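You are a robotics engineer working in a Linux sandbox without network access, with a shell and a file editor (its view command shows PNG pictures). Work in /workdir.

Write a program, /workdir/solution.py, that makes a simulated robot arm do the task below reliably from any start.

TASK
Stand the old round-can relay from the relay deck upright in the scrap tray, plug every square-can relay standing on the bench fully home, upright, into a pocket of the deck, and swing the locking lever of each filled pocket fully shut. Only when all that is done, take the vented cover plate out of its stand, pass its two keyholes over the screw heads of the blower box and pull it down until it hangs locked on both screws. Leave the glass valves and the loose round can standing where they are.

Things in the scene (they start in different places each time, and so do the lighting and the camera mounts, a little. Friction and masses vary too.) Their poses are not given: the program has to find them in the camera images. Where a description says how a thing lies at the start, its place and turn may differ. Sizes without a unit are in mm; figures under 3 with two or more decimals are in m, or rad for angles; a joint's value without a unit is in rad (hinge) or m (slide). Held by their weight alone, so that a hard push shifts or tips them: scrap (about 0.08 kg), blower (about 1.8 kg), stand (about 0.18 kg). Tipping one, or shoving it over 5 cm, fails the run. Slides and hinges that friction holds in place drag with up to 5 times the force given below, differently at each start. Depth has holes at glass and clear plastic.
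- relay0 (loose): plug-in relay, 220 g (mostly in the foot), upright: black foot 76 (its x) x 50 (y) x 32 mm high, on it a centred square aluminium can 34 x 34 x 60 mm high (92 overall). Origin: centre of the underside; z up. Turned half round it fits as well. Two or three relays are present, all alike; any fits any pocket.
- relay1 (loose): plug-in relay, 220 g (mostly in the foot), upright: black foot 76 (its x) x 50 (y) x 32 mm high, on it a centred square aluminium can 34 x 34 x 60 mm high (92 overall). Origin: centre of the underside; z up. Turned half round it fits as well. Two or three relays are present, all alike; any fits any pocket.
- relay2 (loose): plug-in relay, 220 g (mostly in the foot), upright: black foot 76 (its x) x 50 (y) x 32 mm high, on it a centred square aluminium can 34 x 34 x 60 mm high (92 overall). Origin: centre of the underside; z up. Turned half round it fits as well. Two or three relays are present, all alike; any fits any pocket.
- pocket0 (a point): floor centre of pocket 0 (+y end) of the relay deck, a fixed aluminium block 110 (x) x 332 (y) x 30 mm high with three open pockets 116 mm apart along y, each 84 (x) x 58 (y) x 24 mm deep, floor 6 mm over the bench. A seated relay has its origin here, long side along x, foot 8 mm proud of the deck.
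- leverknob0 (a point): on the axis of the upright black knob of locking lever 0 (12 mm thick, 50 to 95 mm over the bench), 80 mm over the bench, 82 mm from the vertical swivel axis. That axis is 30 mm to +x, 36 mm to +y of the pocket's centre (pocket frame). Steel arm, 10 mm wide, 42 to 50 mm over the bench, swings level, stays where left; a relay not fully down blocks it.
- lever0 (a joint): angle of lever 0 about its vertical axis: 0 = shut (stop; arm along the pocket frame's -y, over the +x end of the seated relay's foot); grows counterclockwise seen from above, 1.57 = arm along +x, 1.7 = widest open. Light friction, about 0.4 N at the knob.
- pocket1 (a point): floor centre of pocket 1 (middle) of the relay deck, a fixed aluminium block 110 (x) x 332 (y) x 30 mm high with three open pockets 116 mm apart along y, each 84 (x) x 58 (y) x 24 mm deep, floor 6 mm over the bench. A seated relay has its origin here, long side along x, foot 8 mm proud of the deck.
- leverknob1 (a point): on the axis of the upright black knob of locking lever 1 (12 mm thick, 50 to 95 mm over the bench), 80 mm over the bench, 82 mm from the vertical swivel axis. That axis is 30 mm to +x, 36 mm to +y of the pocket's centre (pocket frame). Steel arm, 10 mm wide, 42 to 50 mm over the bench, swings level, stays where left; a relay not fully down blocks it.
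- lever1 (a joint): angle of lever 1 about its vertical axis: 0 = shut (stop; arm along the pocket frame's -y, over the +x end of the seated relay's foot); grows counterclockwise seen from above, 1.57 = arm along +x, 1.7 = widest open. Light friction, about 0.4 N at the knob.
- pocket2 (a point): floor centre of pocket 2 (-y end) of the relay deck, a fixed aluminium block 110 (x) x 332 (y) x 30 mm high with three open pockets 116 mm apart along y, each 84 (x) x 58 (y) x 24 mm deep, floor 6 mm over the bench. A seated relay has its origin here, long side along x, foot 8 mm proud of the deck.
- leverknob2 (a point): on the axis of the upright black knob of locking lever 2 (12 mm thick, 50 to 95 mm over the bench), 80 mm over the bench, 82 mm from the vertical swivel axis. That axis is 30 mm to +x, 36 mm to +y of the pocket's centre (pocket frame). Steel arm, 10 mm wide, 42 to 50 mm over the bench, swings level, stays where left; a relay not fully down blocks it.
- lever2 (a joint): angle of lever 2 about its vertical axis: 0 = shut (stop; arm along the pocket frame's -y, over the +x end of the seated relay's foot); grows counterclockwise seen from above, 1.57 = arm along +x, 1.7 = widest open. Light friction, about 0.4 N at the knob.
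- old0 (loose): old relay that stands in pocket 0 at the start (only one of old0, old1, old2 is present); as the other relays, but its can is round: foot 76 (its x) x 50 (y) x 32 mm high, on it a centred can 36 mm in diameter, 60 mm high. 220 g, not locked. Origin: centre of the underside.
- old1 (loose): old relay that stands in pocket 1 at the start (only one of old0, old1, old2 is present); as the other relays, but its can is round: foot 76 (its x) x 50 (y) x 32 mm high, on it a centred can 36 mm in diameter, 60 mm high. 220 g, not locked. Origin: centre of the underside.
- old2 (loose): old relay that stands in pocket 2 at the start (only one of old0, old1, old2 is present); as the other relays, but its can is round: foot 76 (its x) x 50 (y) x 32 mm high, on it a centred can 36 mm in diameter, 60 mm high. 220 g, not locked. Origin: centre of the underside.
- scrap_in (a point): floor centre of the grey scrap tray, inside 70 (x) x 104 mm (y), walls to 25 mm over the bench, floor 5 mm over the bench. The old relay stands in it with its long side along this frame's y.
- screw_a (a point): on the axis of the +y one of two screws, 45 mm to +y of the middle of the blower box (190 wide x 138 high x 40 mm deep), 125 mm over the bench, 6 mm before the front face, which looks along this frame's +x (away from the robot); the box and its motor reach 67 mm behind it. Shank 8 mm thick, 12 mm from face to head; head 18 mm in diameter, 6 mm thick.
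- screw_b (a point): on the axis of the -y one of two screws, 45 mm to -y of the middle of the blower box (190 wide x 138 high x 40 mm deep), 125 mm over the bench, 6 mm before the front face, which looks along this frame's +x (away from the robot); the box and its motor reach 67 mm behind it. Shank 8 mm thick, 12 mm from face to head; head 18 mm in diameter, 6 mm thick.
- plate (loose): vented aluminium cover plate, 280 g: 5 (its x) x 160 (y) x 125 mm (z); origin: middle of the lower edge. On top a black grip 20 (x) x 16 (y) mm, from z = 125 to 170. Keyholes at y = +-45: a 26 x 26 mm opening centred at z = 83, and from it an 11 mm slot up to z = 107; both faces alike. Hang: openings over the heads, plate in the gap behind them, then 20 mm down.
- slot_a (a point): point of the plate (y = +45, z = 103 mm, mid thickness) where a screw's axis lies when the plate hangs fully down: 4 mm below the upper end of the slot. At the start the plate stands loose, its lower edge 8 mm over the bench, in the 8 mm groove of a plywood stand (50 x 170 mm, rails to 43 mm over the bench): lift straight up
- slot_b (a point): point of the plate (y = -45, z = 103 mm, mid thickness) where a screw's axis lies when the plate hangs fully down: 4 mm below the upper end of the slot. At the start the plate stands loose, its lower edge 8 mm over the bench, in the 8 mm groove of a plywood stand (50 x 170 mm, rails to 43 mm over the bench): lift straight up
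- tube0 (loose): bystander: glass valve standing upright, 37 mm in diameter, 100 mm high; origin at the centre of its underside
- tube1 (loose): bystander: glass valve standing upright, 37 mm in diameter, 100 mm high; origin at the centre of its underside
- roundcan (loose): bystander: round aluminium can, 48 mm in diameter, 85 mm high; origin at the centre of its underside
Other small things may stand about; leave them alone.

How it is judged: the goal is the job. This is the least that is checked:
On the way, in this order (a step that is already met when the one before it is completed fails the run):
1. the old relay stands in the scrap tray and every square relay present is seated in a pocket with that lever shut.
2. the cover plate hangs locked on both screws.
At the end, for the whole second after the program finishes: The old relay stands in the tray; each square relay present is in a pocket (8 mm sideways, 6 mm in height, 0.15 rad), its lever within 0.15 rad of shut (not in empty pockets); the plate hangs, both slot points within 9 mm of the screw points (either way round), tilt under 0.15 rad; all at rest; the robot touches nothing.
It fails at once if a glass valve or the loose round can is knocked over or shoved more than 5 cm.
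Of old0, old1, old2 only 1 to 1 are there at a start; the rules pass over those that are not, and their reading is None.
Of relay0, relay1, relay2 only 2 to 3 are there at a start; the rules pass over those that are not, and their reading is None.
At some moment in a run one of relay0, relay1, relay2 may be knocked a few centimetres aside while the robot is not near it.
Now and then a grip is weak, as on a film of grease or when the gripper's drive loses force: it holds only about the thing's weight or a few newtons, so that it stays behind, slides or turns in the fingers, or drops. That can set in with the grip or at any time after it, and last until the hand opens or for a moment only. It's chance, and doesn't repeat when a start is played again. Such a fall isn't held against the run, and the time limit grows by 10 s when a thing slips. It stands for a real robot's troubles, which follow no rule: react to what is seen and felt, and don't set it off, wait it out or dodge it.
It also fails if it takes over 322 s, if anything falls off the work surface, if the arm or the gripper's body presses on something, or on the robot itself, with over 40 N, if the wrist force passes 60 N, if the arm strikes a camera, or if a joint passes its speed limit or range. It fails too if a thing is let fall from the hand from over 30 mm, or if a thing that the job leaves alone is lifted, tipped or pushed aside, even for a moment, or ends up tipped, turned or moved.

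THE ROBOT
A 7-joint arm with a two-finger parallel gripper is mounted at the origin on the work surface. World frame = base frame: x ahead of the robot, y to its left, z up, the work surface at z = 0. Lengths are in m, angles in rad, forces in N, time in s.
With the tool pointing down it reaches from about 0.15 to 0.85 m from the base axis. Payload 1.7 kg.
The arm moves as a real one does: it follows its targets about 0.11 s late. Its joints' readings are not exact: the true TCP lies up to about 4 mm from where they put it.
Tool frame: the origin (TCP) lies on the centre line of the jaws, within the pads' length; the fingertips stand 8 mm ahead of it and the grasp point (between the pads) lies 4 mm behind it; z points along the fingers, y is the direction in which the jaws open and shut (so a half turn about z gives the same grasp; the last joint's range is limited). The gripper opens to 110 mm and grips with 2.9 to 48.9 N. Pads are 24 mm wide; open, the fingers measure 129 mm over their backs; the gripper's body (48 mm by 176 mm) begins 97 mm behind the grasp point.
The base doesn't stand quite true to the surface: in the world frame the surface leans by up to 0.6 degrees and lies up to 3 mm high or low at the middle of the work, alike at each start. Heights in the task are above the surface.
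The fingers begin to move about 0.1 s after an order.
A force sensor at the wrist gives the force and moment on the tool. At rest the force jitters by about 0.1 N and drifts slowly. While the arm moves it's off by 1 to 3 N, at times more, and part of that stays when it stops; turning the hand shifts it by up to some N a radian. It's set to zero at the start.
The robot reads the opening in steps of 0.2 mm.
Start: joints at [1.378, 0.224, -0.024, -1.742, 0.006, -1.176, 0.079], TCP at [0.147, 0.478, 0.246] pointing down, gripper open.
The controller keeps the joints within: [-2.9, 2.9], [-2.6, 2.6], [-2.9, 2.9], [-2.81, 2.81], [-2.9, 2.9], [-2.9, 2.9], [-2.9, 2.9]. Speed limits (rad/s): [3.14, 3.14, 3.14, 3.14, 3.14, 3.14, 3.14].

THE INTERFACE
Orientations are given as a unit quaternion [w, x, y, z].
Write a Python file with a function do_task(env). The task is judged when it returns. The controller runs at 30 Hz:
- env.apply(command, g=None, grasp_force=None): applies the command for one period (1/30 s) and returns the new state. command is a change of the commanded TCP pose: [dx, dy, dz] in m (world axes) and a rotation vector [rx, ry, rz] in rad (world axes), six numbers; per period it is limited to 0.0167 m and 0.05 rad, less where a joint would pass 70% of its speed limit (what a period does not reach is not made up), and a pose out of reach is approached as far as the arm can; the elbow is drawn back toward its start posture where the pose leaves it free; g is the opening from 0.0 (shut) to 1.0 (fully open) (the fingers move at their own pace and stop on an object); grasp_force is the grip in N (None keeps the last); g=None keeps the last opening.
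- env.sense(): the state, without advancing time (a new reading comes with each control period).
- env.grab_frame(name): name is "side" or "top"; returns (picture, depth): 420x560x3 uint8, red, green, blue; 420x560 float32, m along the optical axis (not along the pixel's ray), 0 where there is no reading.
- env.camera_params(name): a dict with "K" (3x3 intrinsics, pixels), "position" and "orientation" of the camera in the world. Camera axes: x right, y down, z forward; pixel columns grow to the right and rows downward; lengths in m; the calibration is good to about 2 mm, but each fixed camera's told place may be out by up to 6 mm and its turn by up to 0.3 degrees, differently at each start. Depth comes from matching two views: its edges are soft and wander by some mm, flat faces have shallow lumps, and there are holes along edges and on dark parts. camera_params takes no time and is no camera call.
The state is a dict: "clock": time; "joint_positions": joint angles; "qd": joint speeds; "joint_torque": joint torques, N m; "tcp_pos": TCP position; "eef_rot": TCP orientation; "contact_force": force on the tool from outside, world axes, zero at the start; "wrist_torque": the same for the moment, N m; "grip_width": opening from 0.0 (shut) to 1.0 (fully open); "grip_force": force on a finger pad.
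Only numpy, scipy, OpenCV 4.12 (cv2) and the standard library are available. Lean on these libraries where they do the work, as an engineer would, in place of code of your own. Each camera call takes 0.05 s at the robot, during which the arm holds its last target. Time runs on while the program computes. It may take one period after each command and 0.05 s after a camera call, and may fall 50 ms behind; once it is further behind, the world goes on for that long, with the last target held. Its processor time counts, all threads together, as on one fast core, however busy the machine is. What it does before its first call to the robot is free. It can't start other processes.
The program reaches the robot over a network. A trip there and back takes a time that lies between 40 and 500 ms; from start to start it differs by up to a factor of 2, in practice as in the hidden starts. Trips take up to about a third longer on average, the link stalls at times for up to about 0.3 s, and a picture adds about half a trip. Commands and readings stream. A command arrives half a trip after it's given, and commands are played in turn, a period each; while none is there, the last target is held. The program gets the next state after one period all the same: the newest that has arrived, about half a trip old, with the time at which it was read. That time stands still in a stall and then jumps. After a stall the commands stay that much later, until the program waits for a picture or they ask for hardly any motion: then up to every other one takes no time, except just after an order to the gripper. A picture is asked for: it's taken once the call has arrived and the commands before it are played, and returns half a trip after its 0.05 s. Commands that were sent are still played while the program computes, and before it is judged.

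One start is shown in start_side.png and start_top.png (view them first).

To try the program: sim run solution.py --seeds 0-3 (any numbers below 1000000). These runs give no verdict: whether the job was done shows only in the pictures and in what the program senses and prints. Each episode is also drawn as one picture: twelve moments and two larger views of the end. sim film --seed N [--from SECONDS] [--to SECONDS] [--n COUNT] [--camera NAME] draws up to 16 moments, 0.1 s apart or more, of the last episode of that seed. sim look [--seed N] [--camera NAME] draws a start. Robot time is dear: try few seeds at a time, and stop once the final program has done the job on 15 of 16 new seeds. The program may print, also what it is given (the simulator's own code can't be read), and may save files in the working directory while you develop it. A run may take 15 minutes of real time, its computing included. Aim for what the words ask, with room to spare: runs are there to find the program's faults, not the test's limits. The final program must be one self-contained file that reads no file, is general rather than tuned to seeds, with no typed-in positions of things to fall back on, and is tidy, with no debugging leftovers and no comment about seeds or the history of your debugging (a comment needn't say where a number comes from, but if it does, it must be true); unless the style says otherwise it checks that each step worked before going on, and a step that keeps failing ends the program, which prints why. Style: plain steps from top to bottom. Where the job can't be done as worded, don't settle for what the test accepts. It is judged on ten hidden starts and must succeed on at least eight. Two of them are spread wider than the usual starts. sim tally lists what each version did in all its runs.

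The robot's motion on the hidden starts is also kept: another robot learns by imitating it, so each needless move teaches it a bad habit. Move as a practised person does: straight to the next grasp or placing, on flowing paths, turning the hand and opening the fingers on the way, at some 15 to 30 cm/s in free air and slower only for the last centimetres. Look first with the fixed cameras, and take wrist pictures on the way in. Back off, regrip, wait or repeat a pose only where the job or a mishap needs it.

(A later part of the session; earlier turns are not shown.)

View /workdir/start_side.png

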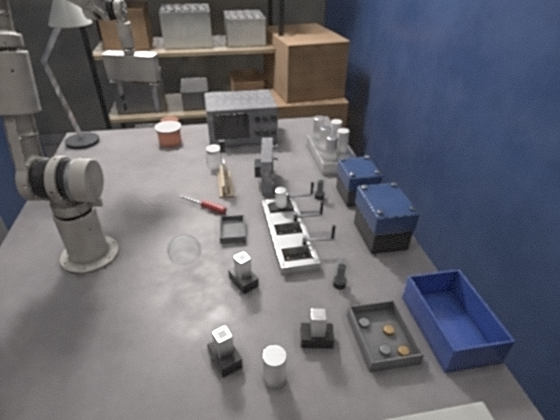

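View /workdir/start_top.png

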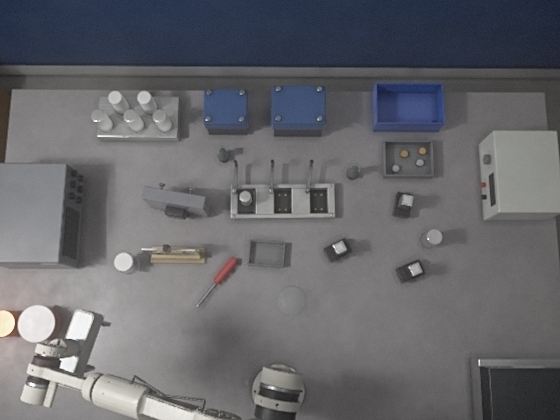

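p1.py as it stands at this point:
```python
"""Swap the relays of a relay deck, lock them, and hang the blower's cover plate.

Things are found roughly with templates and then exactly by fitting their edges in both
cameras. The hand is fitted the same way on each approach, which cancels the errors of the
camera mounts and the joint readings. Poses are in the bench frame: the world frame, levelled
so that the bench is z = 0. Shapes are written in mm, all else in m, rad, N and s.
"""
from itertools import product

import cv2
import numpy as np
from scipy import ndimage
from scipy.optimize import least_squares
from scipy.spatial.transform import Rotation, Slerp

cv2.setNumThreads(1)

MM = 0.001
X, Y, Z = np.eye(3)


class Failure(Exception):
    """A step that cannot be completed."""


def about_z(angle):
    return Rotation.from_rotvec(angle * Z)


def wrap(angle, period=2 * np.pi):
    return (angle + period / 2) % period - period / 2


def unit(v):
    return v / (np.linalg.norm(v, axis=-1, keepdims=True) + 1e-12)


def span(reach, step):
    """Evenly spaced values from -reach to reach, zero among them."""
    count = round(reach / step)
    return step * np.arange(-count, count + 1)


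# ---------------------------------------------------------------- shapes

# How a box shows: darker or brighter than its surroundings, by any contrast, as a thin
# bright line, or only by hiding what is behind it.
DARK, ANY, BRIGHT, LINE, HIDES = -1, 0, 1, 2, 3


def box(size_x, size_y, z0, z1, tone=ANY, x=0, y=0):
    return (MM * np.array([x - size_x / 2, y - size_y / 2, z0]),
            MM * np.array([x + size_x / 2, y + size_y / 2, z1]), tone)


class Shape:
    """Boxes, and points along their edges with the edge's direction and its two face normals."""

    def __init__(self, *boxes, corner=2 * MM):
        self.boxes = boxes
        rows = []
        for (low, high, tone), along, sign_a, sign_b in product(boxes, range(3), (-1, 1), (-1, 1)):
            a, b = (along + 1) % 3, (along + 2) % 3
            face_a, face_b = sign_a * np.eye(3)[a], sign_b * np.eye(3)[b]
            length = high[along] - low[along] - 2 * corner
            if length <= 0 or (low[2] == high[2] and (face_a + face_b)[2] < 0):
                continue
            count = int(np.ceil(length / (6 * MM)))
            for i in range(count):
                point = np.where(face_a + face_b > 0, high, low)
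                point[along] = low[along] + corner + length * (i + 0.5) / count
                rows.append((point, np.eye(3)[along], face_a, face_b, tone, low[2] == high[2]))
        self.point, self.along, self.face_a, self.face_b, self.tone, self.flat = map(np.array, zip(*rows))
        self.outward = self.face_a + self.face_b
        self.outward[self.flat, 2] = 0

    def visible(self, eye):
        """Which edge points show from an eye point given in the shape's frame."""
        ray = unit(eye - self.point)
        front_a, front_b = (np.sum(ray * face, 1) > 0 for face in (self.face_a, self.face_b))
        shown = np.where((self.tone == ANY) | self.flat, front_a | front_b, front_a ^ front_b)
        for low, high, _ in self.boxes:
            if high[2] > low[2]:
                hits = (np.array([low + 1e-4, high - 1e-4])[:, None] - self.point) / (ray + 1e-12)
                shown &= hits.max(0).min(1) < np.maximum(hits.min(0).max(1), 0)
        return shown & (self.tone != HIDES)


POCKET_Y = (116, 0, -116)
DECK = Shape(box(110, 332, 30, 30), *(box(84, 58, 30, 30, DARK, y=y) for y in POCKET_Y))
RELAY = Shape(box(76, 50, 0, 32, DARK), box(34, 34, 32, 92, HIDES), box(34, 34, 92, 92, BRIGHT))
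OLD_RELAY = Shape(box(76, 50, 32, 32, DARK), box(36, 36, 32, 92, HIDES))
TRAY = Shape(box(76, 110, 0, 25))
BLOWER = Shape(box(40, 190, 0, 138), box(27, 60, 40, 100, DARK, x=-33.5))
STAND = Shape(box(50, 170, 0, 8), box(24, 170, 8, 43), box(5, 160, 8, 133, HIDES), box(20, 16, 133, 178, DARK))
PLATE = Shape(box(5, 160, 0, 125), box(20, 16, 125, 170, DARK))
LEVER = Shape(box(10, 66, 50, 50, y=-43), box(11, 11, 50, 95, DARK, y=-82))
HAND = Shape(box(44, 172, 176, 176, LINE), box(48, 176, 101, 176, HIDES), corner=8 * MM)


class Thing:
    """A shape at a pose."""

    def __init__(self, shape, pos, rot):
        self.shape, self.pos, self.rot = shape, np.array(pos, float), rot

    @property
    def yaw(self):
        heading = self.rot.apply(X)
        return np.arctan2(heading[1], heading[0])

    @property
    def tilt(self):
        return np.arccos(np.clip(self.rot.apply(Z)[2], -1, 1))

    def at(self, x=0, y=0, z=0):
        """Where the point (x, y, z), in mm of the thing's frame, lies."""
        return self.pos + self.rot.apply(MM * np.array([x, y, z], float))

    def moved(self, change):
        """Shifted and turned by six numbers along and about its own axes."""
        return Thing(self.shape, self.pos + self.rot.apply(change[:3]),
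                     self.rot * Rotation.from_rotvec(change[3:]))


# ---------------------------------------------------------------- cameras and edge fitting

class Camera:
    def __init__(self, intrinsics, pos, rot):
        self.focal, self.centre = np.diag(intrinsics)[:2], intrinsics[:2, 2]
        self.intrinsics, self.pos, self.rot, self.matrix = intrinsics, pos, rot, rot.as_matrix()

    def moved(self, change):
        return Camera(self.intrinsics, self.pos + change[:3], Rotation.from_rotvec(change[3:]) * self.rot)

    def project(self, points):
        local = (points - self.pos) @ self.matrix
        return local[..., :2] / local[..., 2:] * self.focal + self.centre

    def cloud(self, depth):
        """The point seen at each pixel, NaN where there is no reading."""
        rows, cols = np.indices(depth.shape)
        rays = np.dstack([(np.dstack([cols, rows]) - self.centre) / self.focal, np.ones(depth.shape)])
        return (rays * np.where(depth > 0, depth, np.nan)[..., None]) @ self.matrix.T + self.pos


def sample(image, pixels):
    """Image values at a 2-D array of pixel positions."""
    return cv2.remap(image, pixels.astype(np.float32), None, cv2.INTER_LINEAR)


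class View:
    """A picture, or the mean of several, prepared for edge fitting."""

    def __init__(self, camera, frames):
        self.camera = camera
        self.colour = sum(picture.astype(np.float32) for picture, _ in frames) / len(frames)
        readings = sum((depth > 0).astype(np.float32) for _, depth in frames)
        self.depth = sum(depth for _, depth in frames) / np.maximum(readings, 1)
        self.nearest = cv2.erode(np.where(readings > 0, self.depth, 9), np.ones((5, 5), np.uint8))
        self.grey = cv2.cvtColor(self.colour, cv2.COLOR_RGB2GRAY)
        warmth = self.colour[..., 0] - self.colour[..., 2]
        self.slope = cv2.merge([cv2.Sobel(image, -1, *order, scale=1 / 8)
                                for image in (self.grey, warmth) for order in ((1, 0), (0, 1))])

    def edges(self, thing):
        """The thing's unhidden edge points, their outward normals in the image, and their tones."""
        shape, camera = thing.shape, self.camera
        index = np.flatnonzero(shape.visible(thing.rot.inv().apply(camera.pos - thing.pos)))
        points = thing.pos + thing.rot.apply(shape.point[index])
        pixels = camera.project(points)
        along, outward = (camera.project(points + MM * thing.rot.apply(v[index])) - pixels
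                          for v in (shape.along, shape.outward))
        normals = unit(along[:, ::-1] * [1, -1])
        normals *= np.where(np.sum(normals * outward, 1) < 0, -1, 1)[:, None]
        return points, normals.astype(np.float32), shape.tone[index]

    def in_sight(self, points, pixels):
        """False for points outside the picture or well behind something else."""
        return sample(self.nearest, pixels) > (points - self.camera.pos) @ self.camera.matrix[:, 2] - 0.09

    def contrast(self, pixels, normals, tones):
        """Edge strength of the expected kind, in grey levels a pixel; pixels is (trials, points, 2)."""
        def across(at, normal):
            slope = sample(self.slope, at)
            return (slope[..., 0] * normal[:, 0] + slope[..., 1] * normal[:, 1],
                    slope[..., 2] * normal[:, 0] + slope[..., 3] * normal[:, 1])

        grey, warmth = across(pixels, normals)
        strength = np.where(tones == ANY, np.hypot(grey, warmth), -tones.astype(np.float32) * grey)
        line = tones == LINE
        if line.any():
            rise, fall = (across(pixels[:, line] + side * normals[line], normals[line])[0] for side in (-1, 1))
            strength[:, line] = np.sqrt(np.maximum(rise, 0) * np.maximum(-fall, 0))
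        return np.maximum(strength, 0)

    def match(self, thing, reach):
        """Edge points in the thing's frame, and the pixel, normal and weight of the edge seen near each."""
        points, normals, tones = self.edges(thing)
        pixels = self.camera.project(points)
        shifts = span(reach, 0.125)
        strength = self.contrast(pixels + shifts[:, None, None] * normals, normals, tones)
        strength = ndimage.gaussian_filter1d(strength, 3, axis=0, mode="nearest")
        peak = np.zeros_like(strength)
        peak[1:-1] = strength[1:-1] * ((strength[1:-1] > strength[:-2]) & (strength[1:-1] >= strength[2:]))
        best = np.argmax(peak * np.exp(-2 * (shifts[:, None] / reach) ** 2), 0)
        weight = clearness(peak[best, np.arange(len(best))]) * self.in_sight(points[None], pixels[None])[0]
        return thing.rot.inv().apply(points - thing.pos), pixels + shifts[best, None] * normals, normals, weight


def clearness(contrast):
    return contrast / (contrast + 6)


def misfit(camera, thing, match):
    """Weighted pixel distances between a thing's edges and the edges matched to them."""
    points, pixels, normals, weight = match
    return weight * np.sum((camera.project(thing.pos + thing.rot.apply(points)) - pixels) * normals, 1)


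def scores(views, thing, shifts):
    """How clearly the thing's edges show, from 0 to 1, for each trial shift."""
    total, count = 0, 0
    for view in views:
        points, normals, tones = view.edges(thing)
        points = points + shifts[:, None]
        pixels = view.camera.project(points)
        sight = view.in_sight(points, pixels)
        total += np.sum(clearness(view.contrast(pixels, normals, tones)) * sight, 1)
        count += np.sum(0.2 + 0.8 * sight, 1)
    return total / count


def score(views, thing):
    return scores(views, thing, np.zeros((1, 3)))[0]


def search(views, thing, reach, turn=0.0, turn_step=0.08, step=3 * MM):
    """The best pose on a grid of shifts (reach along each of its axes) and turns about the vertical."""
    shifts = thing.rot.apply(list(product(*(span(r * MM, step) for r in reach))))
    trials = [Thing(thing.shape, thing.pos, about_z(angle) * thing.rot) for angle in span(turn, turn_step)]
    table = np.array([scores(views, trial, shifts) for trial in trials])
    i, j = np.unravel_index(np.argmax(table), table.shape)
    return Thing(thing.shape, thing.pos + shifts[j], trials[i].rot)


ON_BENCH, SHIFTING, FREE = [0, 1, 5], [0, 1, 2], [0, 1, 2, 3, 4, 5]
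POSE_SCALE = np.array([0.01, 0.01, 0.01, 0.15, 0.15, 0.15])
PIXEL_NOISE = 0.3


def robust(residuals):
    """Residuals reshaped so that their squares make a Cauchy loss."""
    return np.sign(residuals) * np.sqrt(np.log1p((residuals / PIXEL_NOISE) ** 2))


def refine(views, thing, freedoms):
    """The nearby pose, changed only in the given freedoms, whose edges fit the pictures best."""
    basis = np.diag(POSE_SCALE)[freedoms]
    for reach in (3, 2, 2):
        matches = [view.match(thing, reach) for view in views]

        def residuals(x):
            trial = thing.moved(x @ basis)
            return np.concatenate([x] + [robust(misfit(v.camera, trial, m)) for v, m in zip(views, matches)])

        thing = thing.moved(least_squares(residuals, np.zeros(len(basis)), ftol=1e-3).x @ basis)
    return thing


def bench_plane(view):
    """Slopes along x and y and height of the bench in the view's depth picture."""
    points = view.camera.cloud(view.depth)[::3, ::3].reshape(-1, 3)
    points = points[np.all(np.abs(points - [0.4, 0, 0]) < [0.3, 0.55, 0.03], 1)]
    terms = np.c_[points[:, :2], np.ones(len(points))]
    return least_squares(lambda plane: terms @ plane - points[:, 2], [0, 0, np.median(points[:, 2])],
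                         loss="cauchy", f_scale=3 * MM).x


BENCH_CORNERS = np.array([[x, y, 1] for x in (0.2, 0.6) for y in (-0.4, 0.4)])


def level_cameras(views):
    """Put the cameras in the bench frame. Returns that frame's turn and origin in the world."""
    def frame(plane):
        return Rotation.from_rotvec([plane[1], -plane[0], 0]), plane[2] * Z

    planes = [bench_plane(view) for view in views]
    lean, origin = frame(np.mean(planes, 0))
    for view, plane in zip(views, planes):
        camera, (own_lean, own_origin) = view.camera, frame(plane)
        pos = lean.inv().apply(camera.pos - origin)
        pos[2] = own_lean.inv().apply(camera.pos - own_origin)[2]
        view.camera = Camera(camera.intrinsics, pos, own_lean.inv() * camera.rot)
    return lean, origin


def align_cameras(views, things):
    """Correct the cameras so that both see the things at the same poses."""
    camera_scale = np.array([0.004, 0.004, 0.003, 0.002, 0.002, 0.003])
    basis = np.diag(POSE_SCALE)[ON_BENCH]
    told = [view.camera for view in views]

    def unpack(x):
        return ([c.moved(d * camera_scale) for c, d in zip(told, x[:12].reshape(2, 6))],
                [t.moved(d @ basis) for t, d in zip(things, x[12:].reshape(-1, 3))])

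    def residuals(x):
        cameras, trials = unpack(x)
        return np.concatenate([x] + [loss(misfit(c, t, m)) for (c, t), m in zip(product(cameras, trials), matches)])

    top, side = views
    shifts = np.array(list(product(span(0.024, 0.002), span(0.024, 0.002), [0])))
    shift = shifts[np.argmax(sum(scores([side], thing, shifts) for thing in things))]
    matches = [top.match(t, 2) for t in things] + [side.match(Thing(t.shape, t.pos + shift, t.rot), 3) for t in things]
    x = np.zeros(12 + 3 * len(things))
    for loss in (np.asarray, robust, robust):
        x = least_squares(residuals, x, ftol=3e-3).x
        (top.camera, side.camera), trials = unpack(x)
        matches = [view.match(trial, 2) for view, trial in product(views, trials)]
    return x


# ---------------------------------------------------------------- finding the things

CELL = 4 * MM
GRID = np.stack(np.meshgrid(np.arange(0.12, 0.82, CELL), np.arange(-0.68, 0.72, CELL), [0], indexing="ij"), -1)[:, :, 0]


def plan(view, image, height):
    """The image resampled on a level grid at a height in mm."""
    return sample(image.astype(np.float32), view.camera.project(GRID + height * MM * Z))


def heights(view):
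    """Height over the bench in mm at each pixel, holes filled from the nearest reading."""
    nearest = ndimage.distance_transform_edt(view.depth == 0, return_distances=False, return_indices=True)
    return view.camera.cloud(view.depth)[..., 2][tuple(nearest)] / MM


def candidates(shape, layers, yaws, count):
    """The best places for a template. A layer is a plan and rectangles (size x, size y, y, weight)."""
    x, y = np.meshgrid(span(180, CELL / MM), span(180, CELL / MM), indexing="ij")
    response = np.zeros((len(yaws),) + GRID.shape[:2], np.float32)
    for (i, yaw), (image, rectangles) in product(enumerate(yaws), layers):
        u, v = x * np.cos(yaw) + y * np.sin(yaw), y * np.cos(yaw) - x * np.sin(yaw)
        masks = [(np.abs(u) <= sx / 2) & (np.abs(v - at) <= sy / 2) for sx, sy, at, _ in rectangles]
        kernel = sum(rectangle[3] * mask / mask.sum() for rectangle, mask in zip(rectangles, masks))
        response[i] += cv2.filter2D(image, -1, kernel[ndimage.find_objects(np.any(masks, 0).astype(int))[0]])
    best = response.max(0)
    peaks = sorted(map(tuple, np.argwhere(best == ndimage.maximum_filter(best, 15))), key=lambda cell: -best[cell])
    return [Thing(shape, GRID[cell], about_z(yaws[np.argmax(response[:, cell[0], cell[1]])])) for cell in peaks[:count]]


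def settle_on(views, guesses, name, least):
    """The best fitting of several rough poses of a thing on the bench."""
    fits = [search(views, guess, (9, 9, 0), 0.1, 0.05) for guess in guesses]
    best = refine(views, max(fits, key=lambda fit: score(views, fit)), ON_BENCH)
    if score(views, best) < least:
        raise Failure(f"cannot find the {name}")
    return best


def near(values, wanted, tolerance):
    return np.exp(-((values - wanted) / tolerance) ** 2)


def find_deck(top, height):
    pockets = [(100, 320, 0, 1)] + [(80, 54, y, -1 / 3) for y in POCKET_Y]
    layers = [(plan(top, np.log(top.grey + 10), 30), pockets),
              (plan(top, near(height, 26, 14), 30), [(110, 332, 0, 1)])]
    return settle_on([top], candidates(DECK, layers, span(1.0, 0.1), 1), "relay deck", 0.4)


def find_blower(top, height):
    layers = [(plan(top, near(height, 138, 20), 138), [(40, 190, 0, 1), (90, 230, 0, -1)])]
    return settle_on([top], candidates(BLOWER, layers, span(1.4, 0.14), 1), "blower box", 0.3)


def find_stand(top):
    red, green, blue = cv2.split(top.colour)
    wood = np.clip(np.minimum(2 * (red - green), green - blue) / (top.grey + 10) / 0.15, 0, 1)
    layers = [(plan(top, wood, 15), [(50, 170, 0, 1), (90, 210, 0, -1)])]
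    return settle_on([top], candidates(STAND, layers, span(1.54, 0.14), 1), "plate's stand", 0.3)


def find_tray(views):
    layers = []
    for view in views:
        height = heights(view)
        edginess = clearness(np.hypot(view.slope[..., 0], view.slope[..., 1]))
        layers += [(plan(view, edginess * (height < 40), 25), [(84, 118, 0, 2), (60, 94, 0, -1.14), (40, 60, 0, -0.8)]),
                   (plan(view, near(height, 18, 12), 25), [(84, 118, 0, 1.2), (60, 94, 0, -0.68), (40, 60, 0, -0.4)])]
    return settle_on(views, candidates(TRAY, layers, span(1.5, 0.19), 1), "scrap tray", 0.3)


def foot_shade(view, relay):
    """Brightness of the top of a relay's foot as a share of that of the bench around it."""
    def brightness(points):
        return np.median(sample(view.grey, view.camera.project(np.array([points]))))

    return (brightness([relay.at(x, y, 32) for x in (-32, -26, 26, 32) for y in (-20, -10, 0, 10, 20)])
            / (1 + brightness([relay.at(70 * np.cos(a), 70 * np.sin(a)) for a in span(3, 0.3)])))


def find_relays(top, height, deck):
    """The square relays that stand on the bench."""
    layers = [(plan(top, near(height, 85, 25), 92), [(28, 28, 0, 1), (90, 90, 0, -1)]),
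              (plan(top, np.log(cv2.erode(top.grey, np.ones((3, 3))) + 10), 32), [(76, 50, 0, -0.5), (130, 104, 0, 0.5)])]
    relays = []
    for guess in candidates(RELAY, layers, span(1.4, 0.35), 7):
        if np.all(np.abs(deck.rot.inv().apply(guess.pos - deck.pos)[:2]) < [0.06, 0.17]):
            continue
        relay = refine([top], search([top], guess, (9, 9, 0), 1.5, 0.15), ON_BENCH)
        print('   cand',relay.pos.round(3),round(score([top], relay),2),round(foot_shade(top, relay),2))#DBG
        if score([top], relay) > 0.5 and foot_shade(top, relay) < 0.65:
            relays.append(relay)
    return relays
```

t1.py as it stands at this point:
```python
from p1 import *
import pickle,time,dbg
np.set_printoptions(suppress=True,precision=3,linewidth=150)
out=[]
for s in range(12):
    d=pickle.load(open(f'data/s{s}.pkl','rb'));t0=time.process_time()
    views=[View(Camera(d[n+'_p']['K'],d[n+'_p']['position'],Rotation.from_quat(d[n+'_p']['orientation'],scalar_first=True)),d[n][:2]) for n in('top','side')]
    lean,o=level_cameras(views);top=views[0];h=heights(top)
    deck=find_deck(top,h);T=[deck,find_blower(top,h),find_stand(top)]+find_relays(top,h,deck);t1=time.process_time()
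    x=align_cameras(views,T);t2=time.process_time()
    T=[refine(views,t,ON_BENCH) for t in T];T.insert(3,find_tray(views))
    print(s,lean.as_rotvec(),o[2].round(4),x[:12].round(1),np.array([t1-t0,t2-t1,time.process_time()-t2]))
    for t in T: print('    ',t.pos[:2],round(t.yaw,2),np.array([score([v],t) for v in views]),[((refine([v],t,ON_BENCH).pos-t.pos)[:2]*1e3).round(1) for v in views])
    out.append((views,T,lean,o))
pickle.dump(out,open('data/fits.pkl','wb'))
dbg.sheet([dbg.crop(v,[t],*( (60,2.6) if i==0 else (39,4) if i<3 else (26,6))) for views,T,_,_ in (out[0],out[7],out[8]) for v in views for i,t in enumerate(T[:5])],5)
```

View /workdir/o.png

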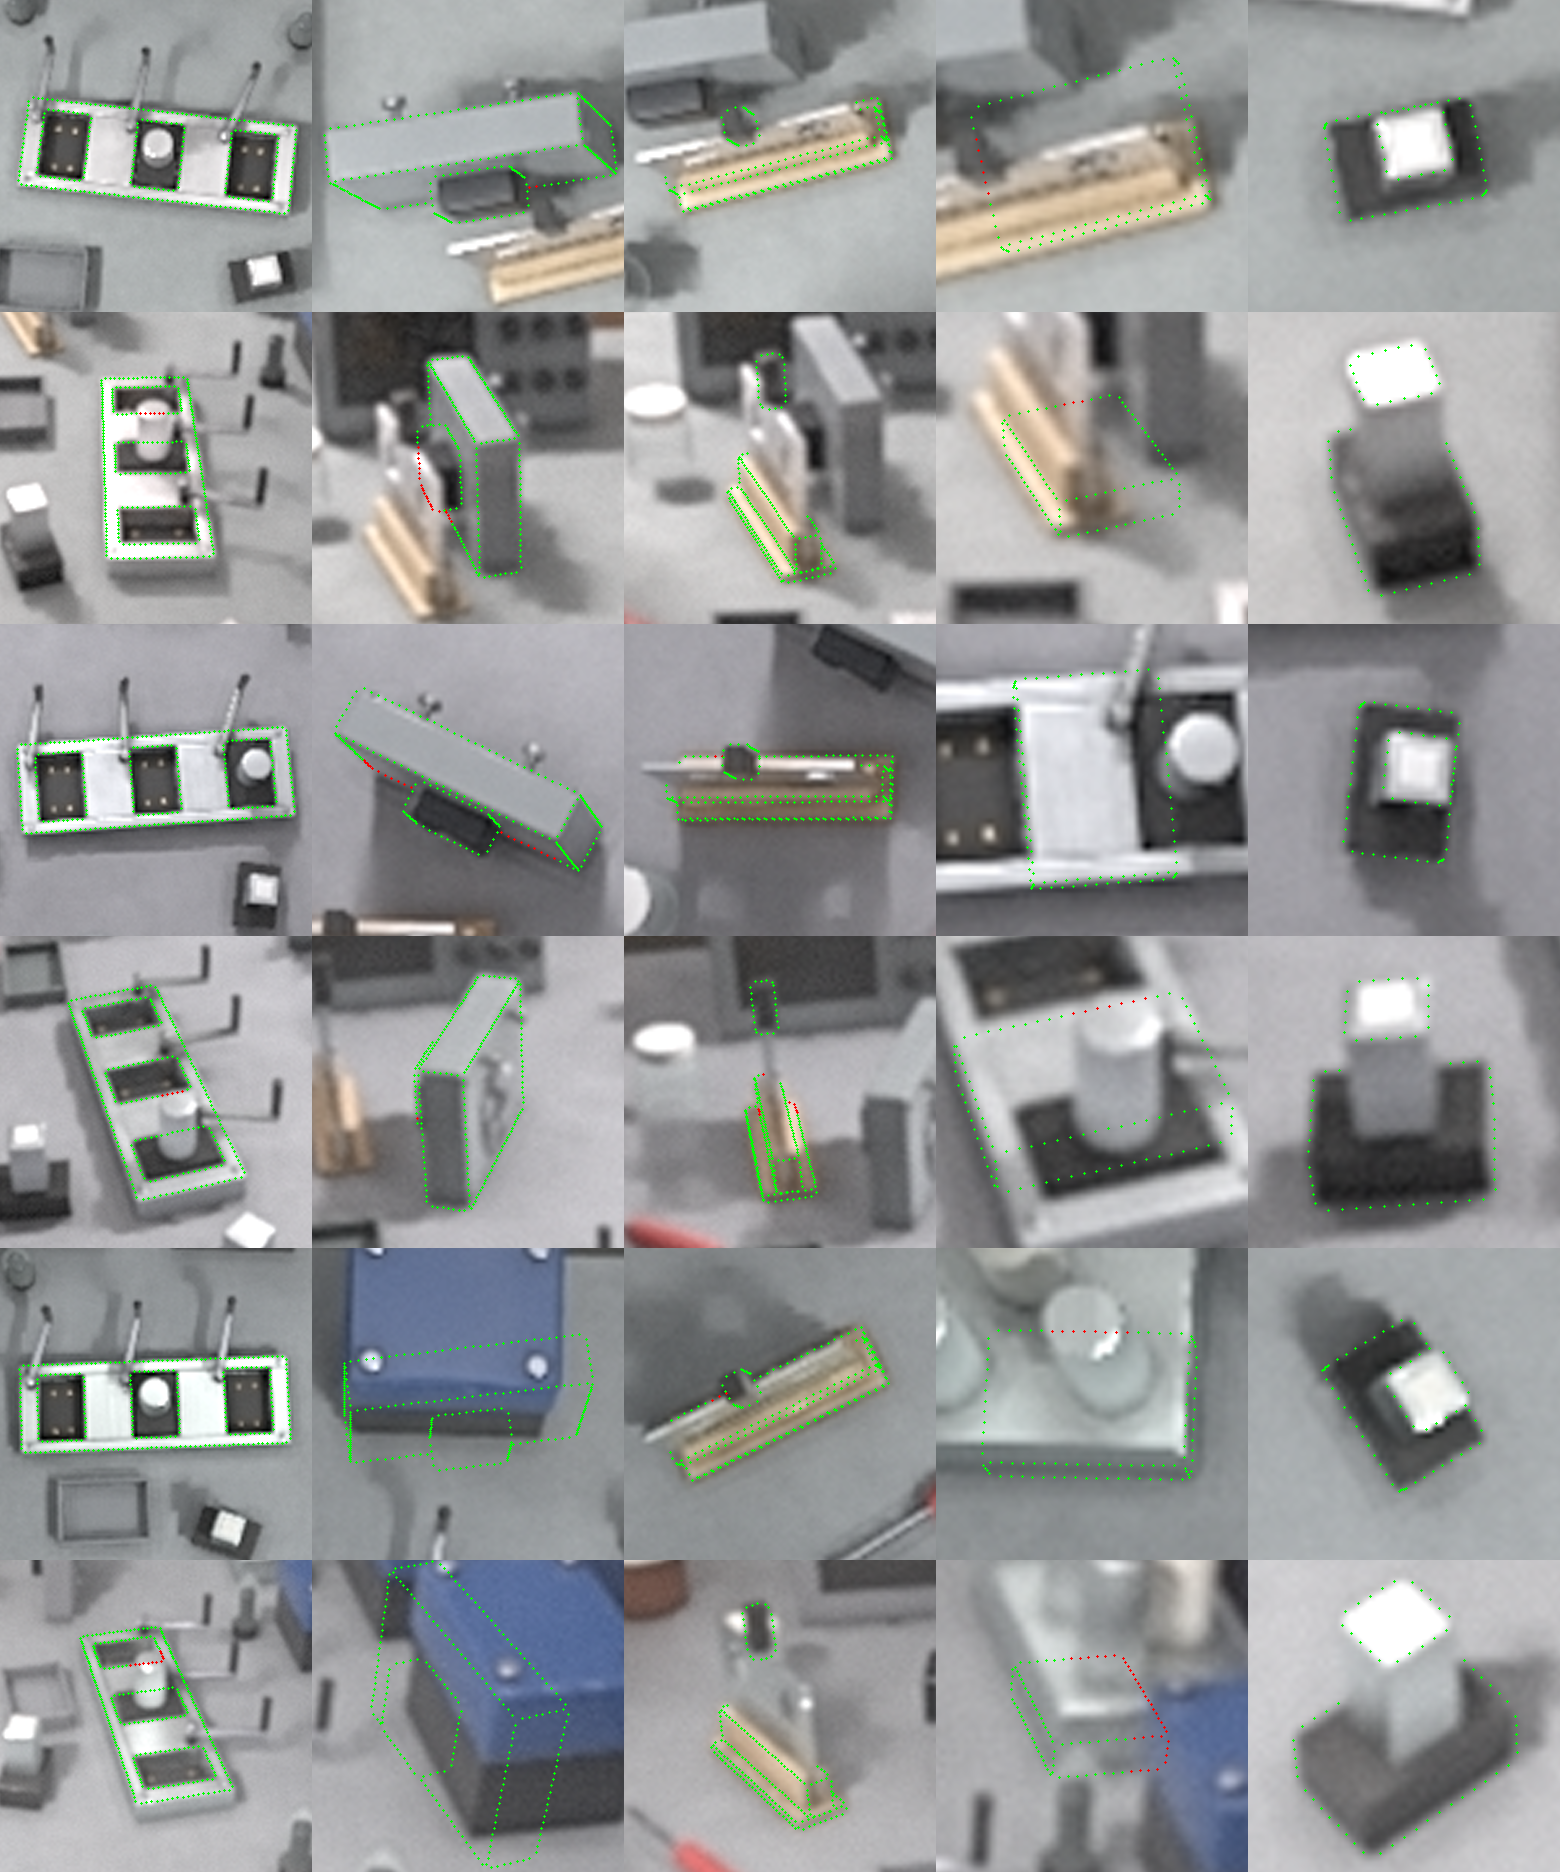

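```bash
cd /workdir; cat > t2.py <<'E'
from p1 import *
import pickle
out=pickle.load(open('data/fits.pkl','rb'));rows=[]
for s in (0,4,6,8,10,11):
    views=out[s][0];r=[]
    for v in views:
        h=plan(v,heights(v),20);h-=np.median(h)
        r+=[cv2.applyColorMap(np.clip((h+10)*5,0,255).astype(np.uint8),cv2.COLORMAP_TURBO),plan(v,v.colour,25).astype(np.uint8)[...,::-1]]
    rows.append(np.hstack([cv2.resize(i[45:115,145:245],None,fx=3.6,fy=3.6,interpolation=cv2.INTER_CUBIC) for i in r]))
cv2.imwrite('o.png',np.vstack(rows))
E
python3 t2.py
```

View /workdir/o.png

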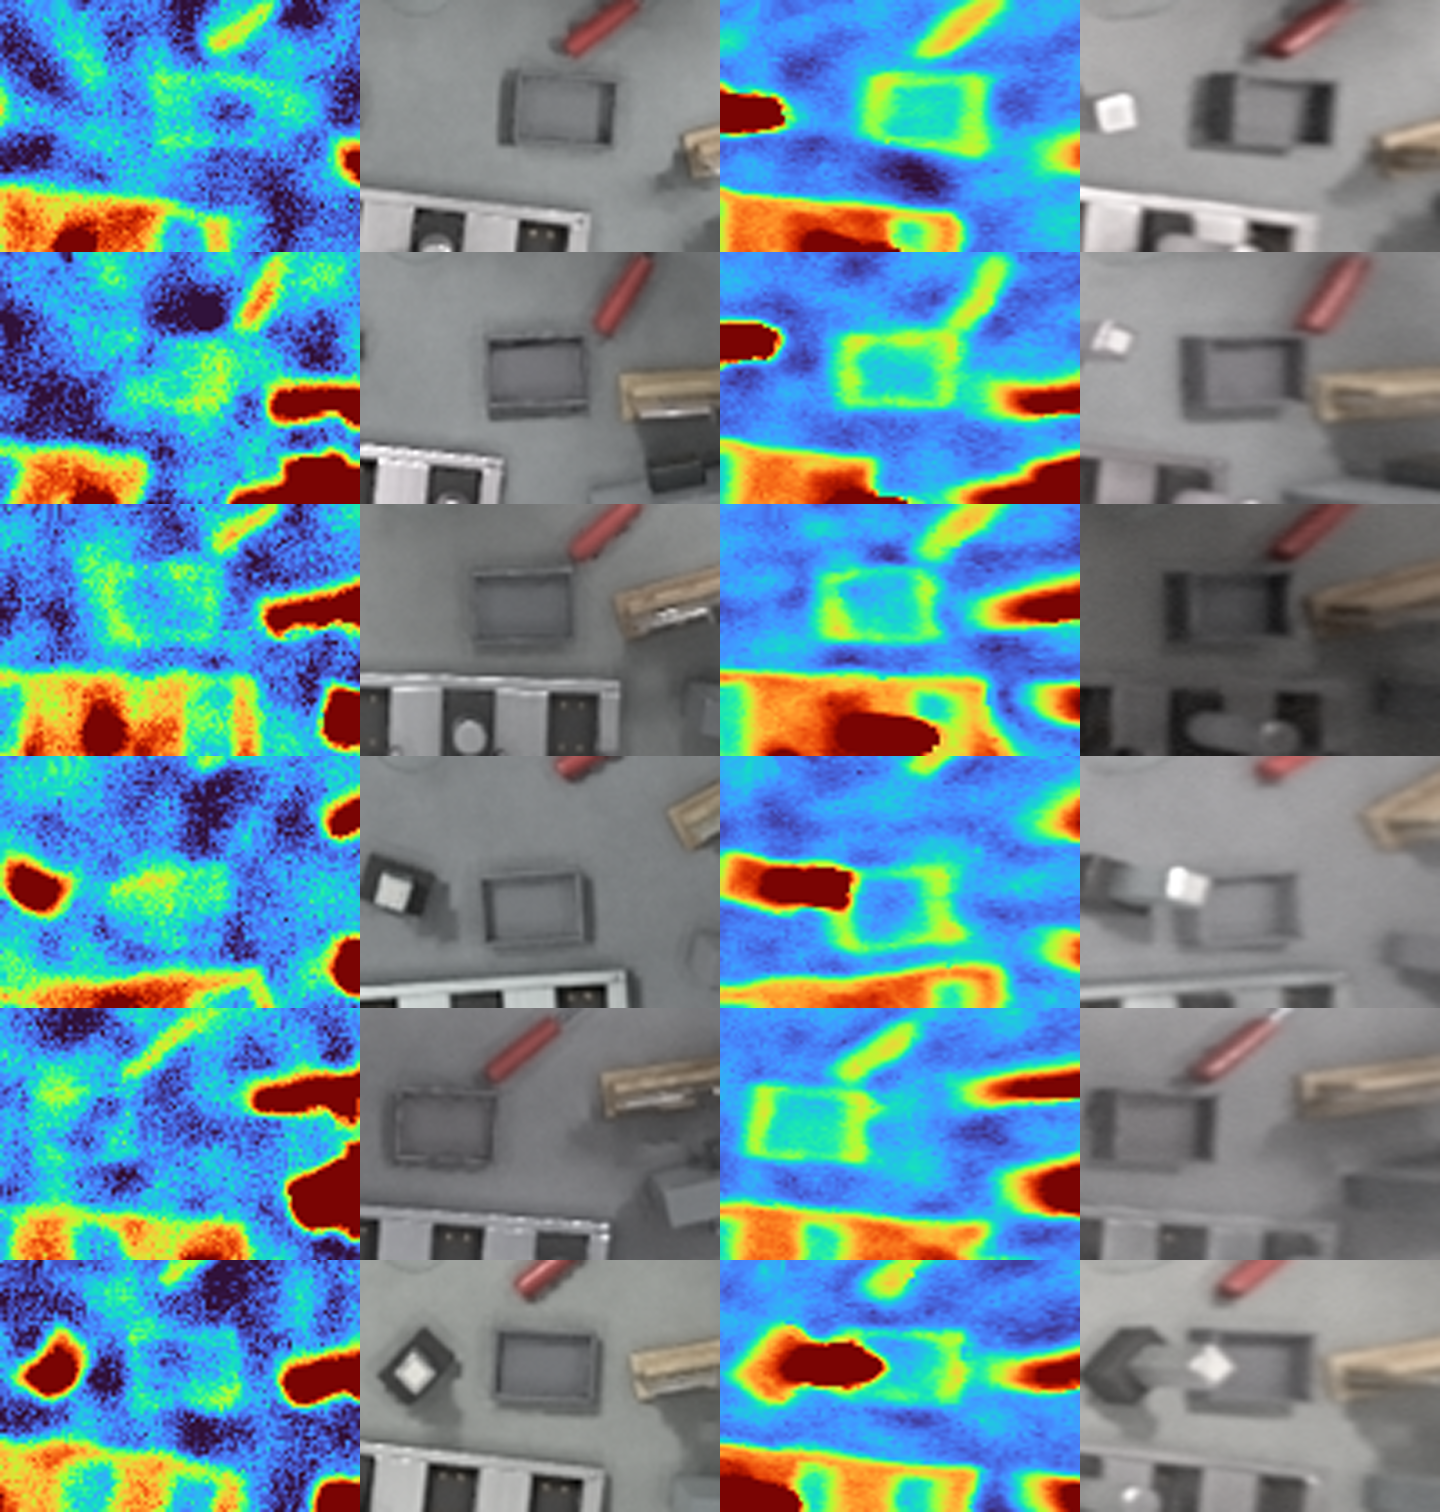

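```bash
cd /workdir; python3 - <<'E'
s=open('p1.py').read()
def sub(a,b,new):
    global s
    i=s.index(a);j=s.index(b,i);s=s[:i]+new+s[j:]
sub('BENCH_CORNERS','def align_cameras','''def level_cameras(views):
    """Put the cameras in the bench frame. Returns that frame's turn in the world."""
    def lean_of(plane):
        return Rotation.from_rotvec([plane[1], -plane[0], 0])

    planes = [bench_plane(view) for view in views]
    lean = lean_of(np.mean(planes, 0))
    for view, plane in zip(views, planes):
        told = view.camera
        view.camera = Camera(told.intrinsics, lean.inv().apply(told.pos), lean_of(plane).inv() * told.rot)
    return lean


''')
s=s.replace("[0.004, 0.004, 0.003, 0.002","[0.004, 0.004, 0.004, 0.002")
s=s.replace("""    return view.camera.cloud(view.depth)[..., 2][tuple(nearest)] / MM
""","""    slope_x, slope_y, level = bench_plane(view)
    return (view.camera.cloud(view.depth)[tuple(nearest)] @ [-slope_x, -slope_y, 1] - level) / MM
""")
sub('def find_tray','def foot_shade','''def find_tray(top, height, side):
    ring = [(84, 118, 0, 3), (56, 84, 0, -1.6), (120, 160, 0, -1.4)]
    layers = [(plan(side, near(heights(side), 17, 10), 20), ring),
              (plan(top, height > 24, 25), [(90, 124, 0, -1)])]
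    return settle_on([top], candidates(TRAY, layers, span(1.5, 0.15), 4), "scrap tray", 0.15)


''')
s=s.replace("TRAY = Shape(box(76, 110, 0, 25))","TRAY = Shape(box(74, 108, 25, 25, LINE))")
s=s.replace("np.arange(0.12, 0.82, CELL)","np.arange(0.1, 0.9, CELL)").replace("span(1.4, 0.14), 1)","span(1.4, 0.14), 3)")
s=s.replace("box(27, 60, 40, 100, DARK, x=-33.5)","box(22, 56, 42, 98, DARK, x=-31)")
open('p1.py','w').write(s)
E
sed -i 's/lean,o=level_cameras(views)/lean=level_cameras(views);o=np.zeros(3)/' t1.py
sed -i '$d' t1.py; echo 'dbg.sheet([dbg.crop(views[0],[T[i]],*((39,3.3) if i<3 else (26,5))) for i in (1,3) for views,T,_,_ in out],6)' >> t1.py
OMP_NUM_THREADS=1 python3 t1.py | grep -v cand | grep -A4 '^[0-9]' | cut -c1-130
cat > t3.py <<'E'
from p1 import *
import pickle
np.set_printoptions(suppress=True,precision=2,linewidth=150)
out=pickle.load(open('data/fits.pkl','rb'))
def opt(mk,x,i,vs=slice(2)):
    x=np.array(x,float)
    def f(x):
        sh=mk(*x);return np.mean([score(v[vs],Thing(sh,T[i].pos,T[i].rot)) for v,T,_,_ in out])
    for st in (2,1,.5):
        for k in range(len(x)):
            c=[x+np.eye(len(x))[k]*d*st for d in range(-3,4)];x=max(c,key=f)
    print(x,f(x))
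opt(lambda a,b,c,d,w,z0,z1:Shape(box(a,b,0,c),box(d,w,z0,z1,DARK,x=-20-d/2)),[40,190,138,22,56,42,98],1)
opt(lambda a,b,c,d,e,h:Shape(box(a,b,0,c),box(d,e,c,h),box(5,160,8,133,HIDES)),[50,170,8,24,170,43],2)
opt(lambda a,b:Shape(box(a,b,25,25,LINE)),[74,108],3,slice(1))
opt(lambda a,b,h,c,k:Shape(box(a,b,0,h,DARK),box(c,c,h,k,HIDES),box(c,c,k,k,BRIGHT)),[76,50,32,34,92],4)
opt(lambda a,b,c,d,h,k:Shape(box(a,b,k,k),*(box(c,d,h,h,DARK,y=y) for y in POCKET_Y)),[110,332,84,58,30,30],0)
E
python3 t3.py
```

View /workdir/o.png

```text
[ 40.  188.  137.5  24.5  56.5  38.5  87.5] 0.5360436757968624
[ 48.5 169.    8.   27.  166.   41.5] 0.6197875124229618
[67. 99.] 0.22849189899051178
[76.  50.  32.5 31.5 90. ] 0.7109241826531519
[111.  333.   82.5  56.   29.   29. ] 0.7727413239367095
Traceback (most recent call last):
  File "/workdir/t1.py", line 11, in <module>
    T=[refine(views,t,ON_BENCH) for t in T];T.insert(3,find_tray(views))
                                                       ~~~~~~~~~^^^^^^^
TypeError: find_tray() missing 2 required positional arguments: 'height' and 'side'
```

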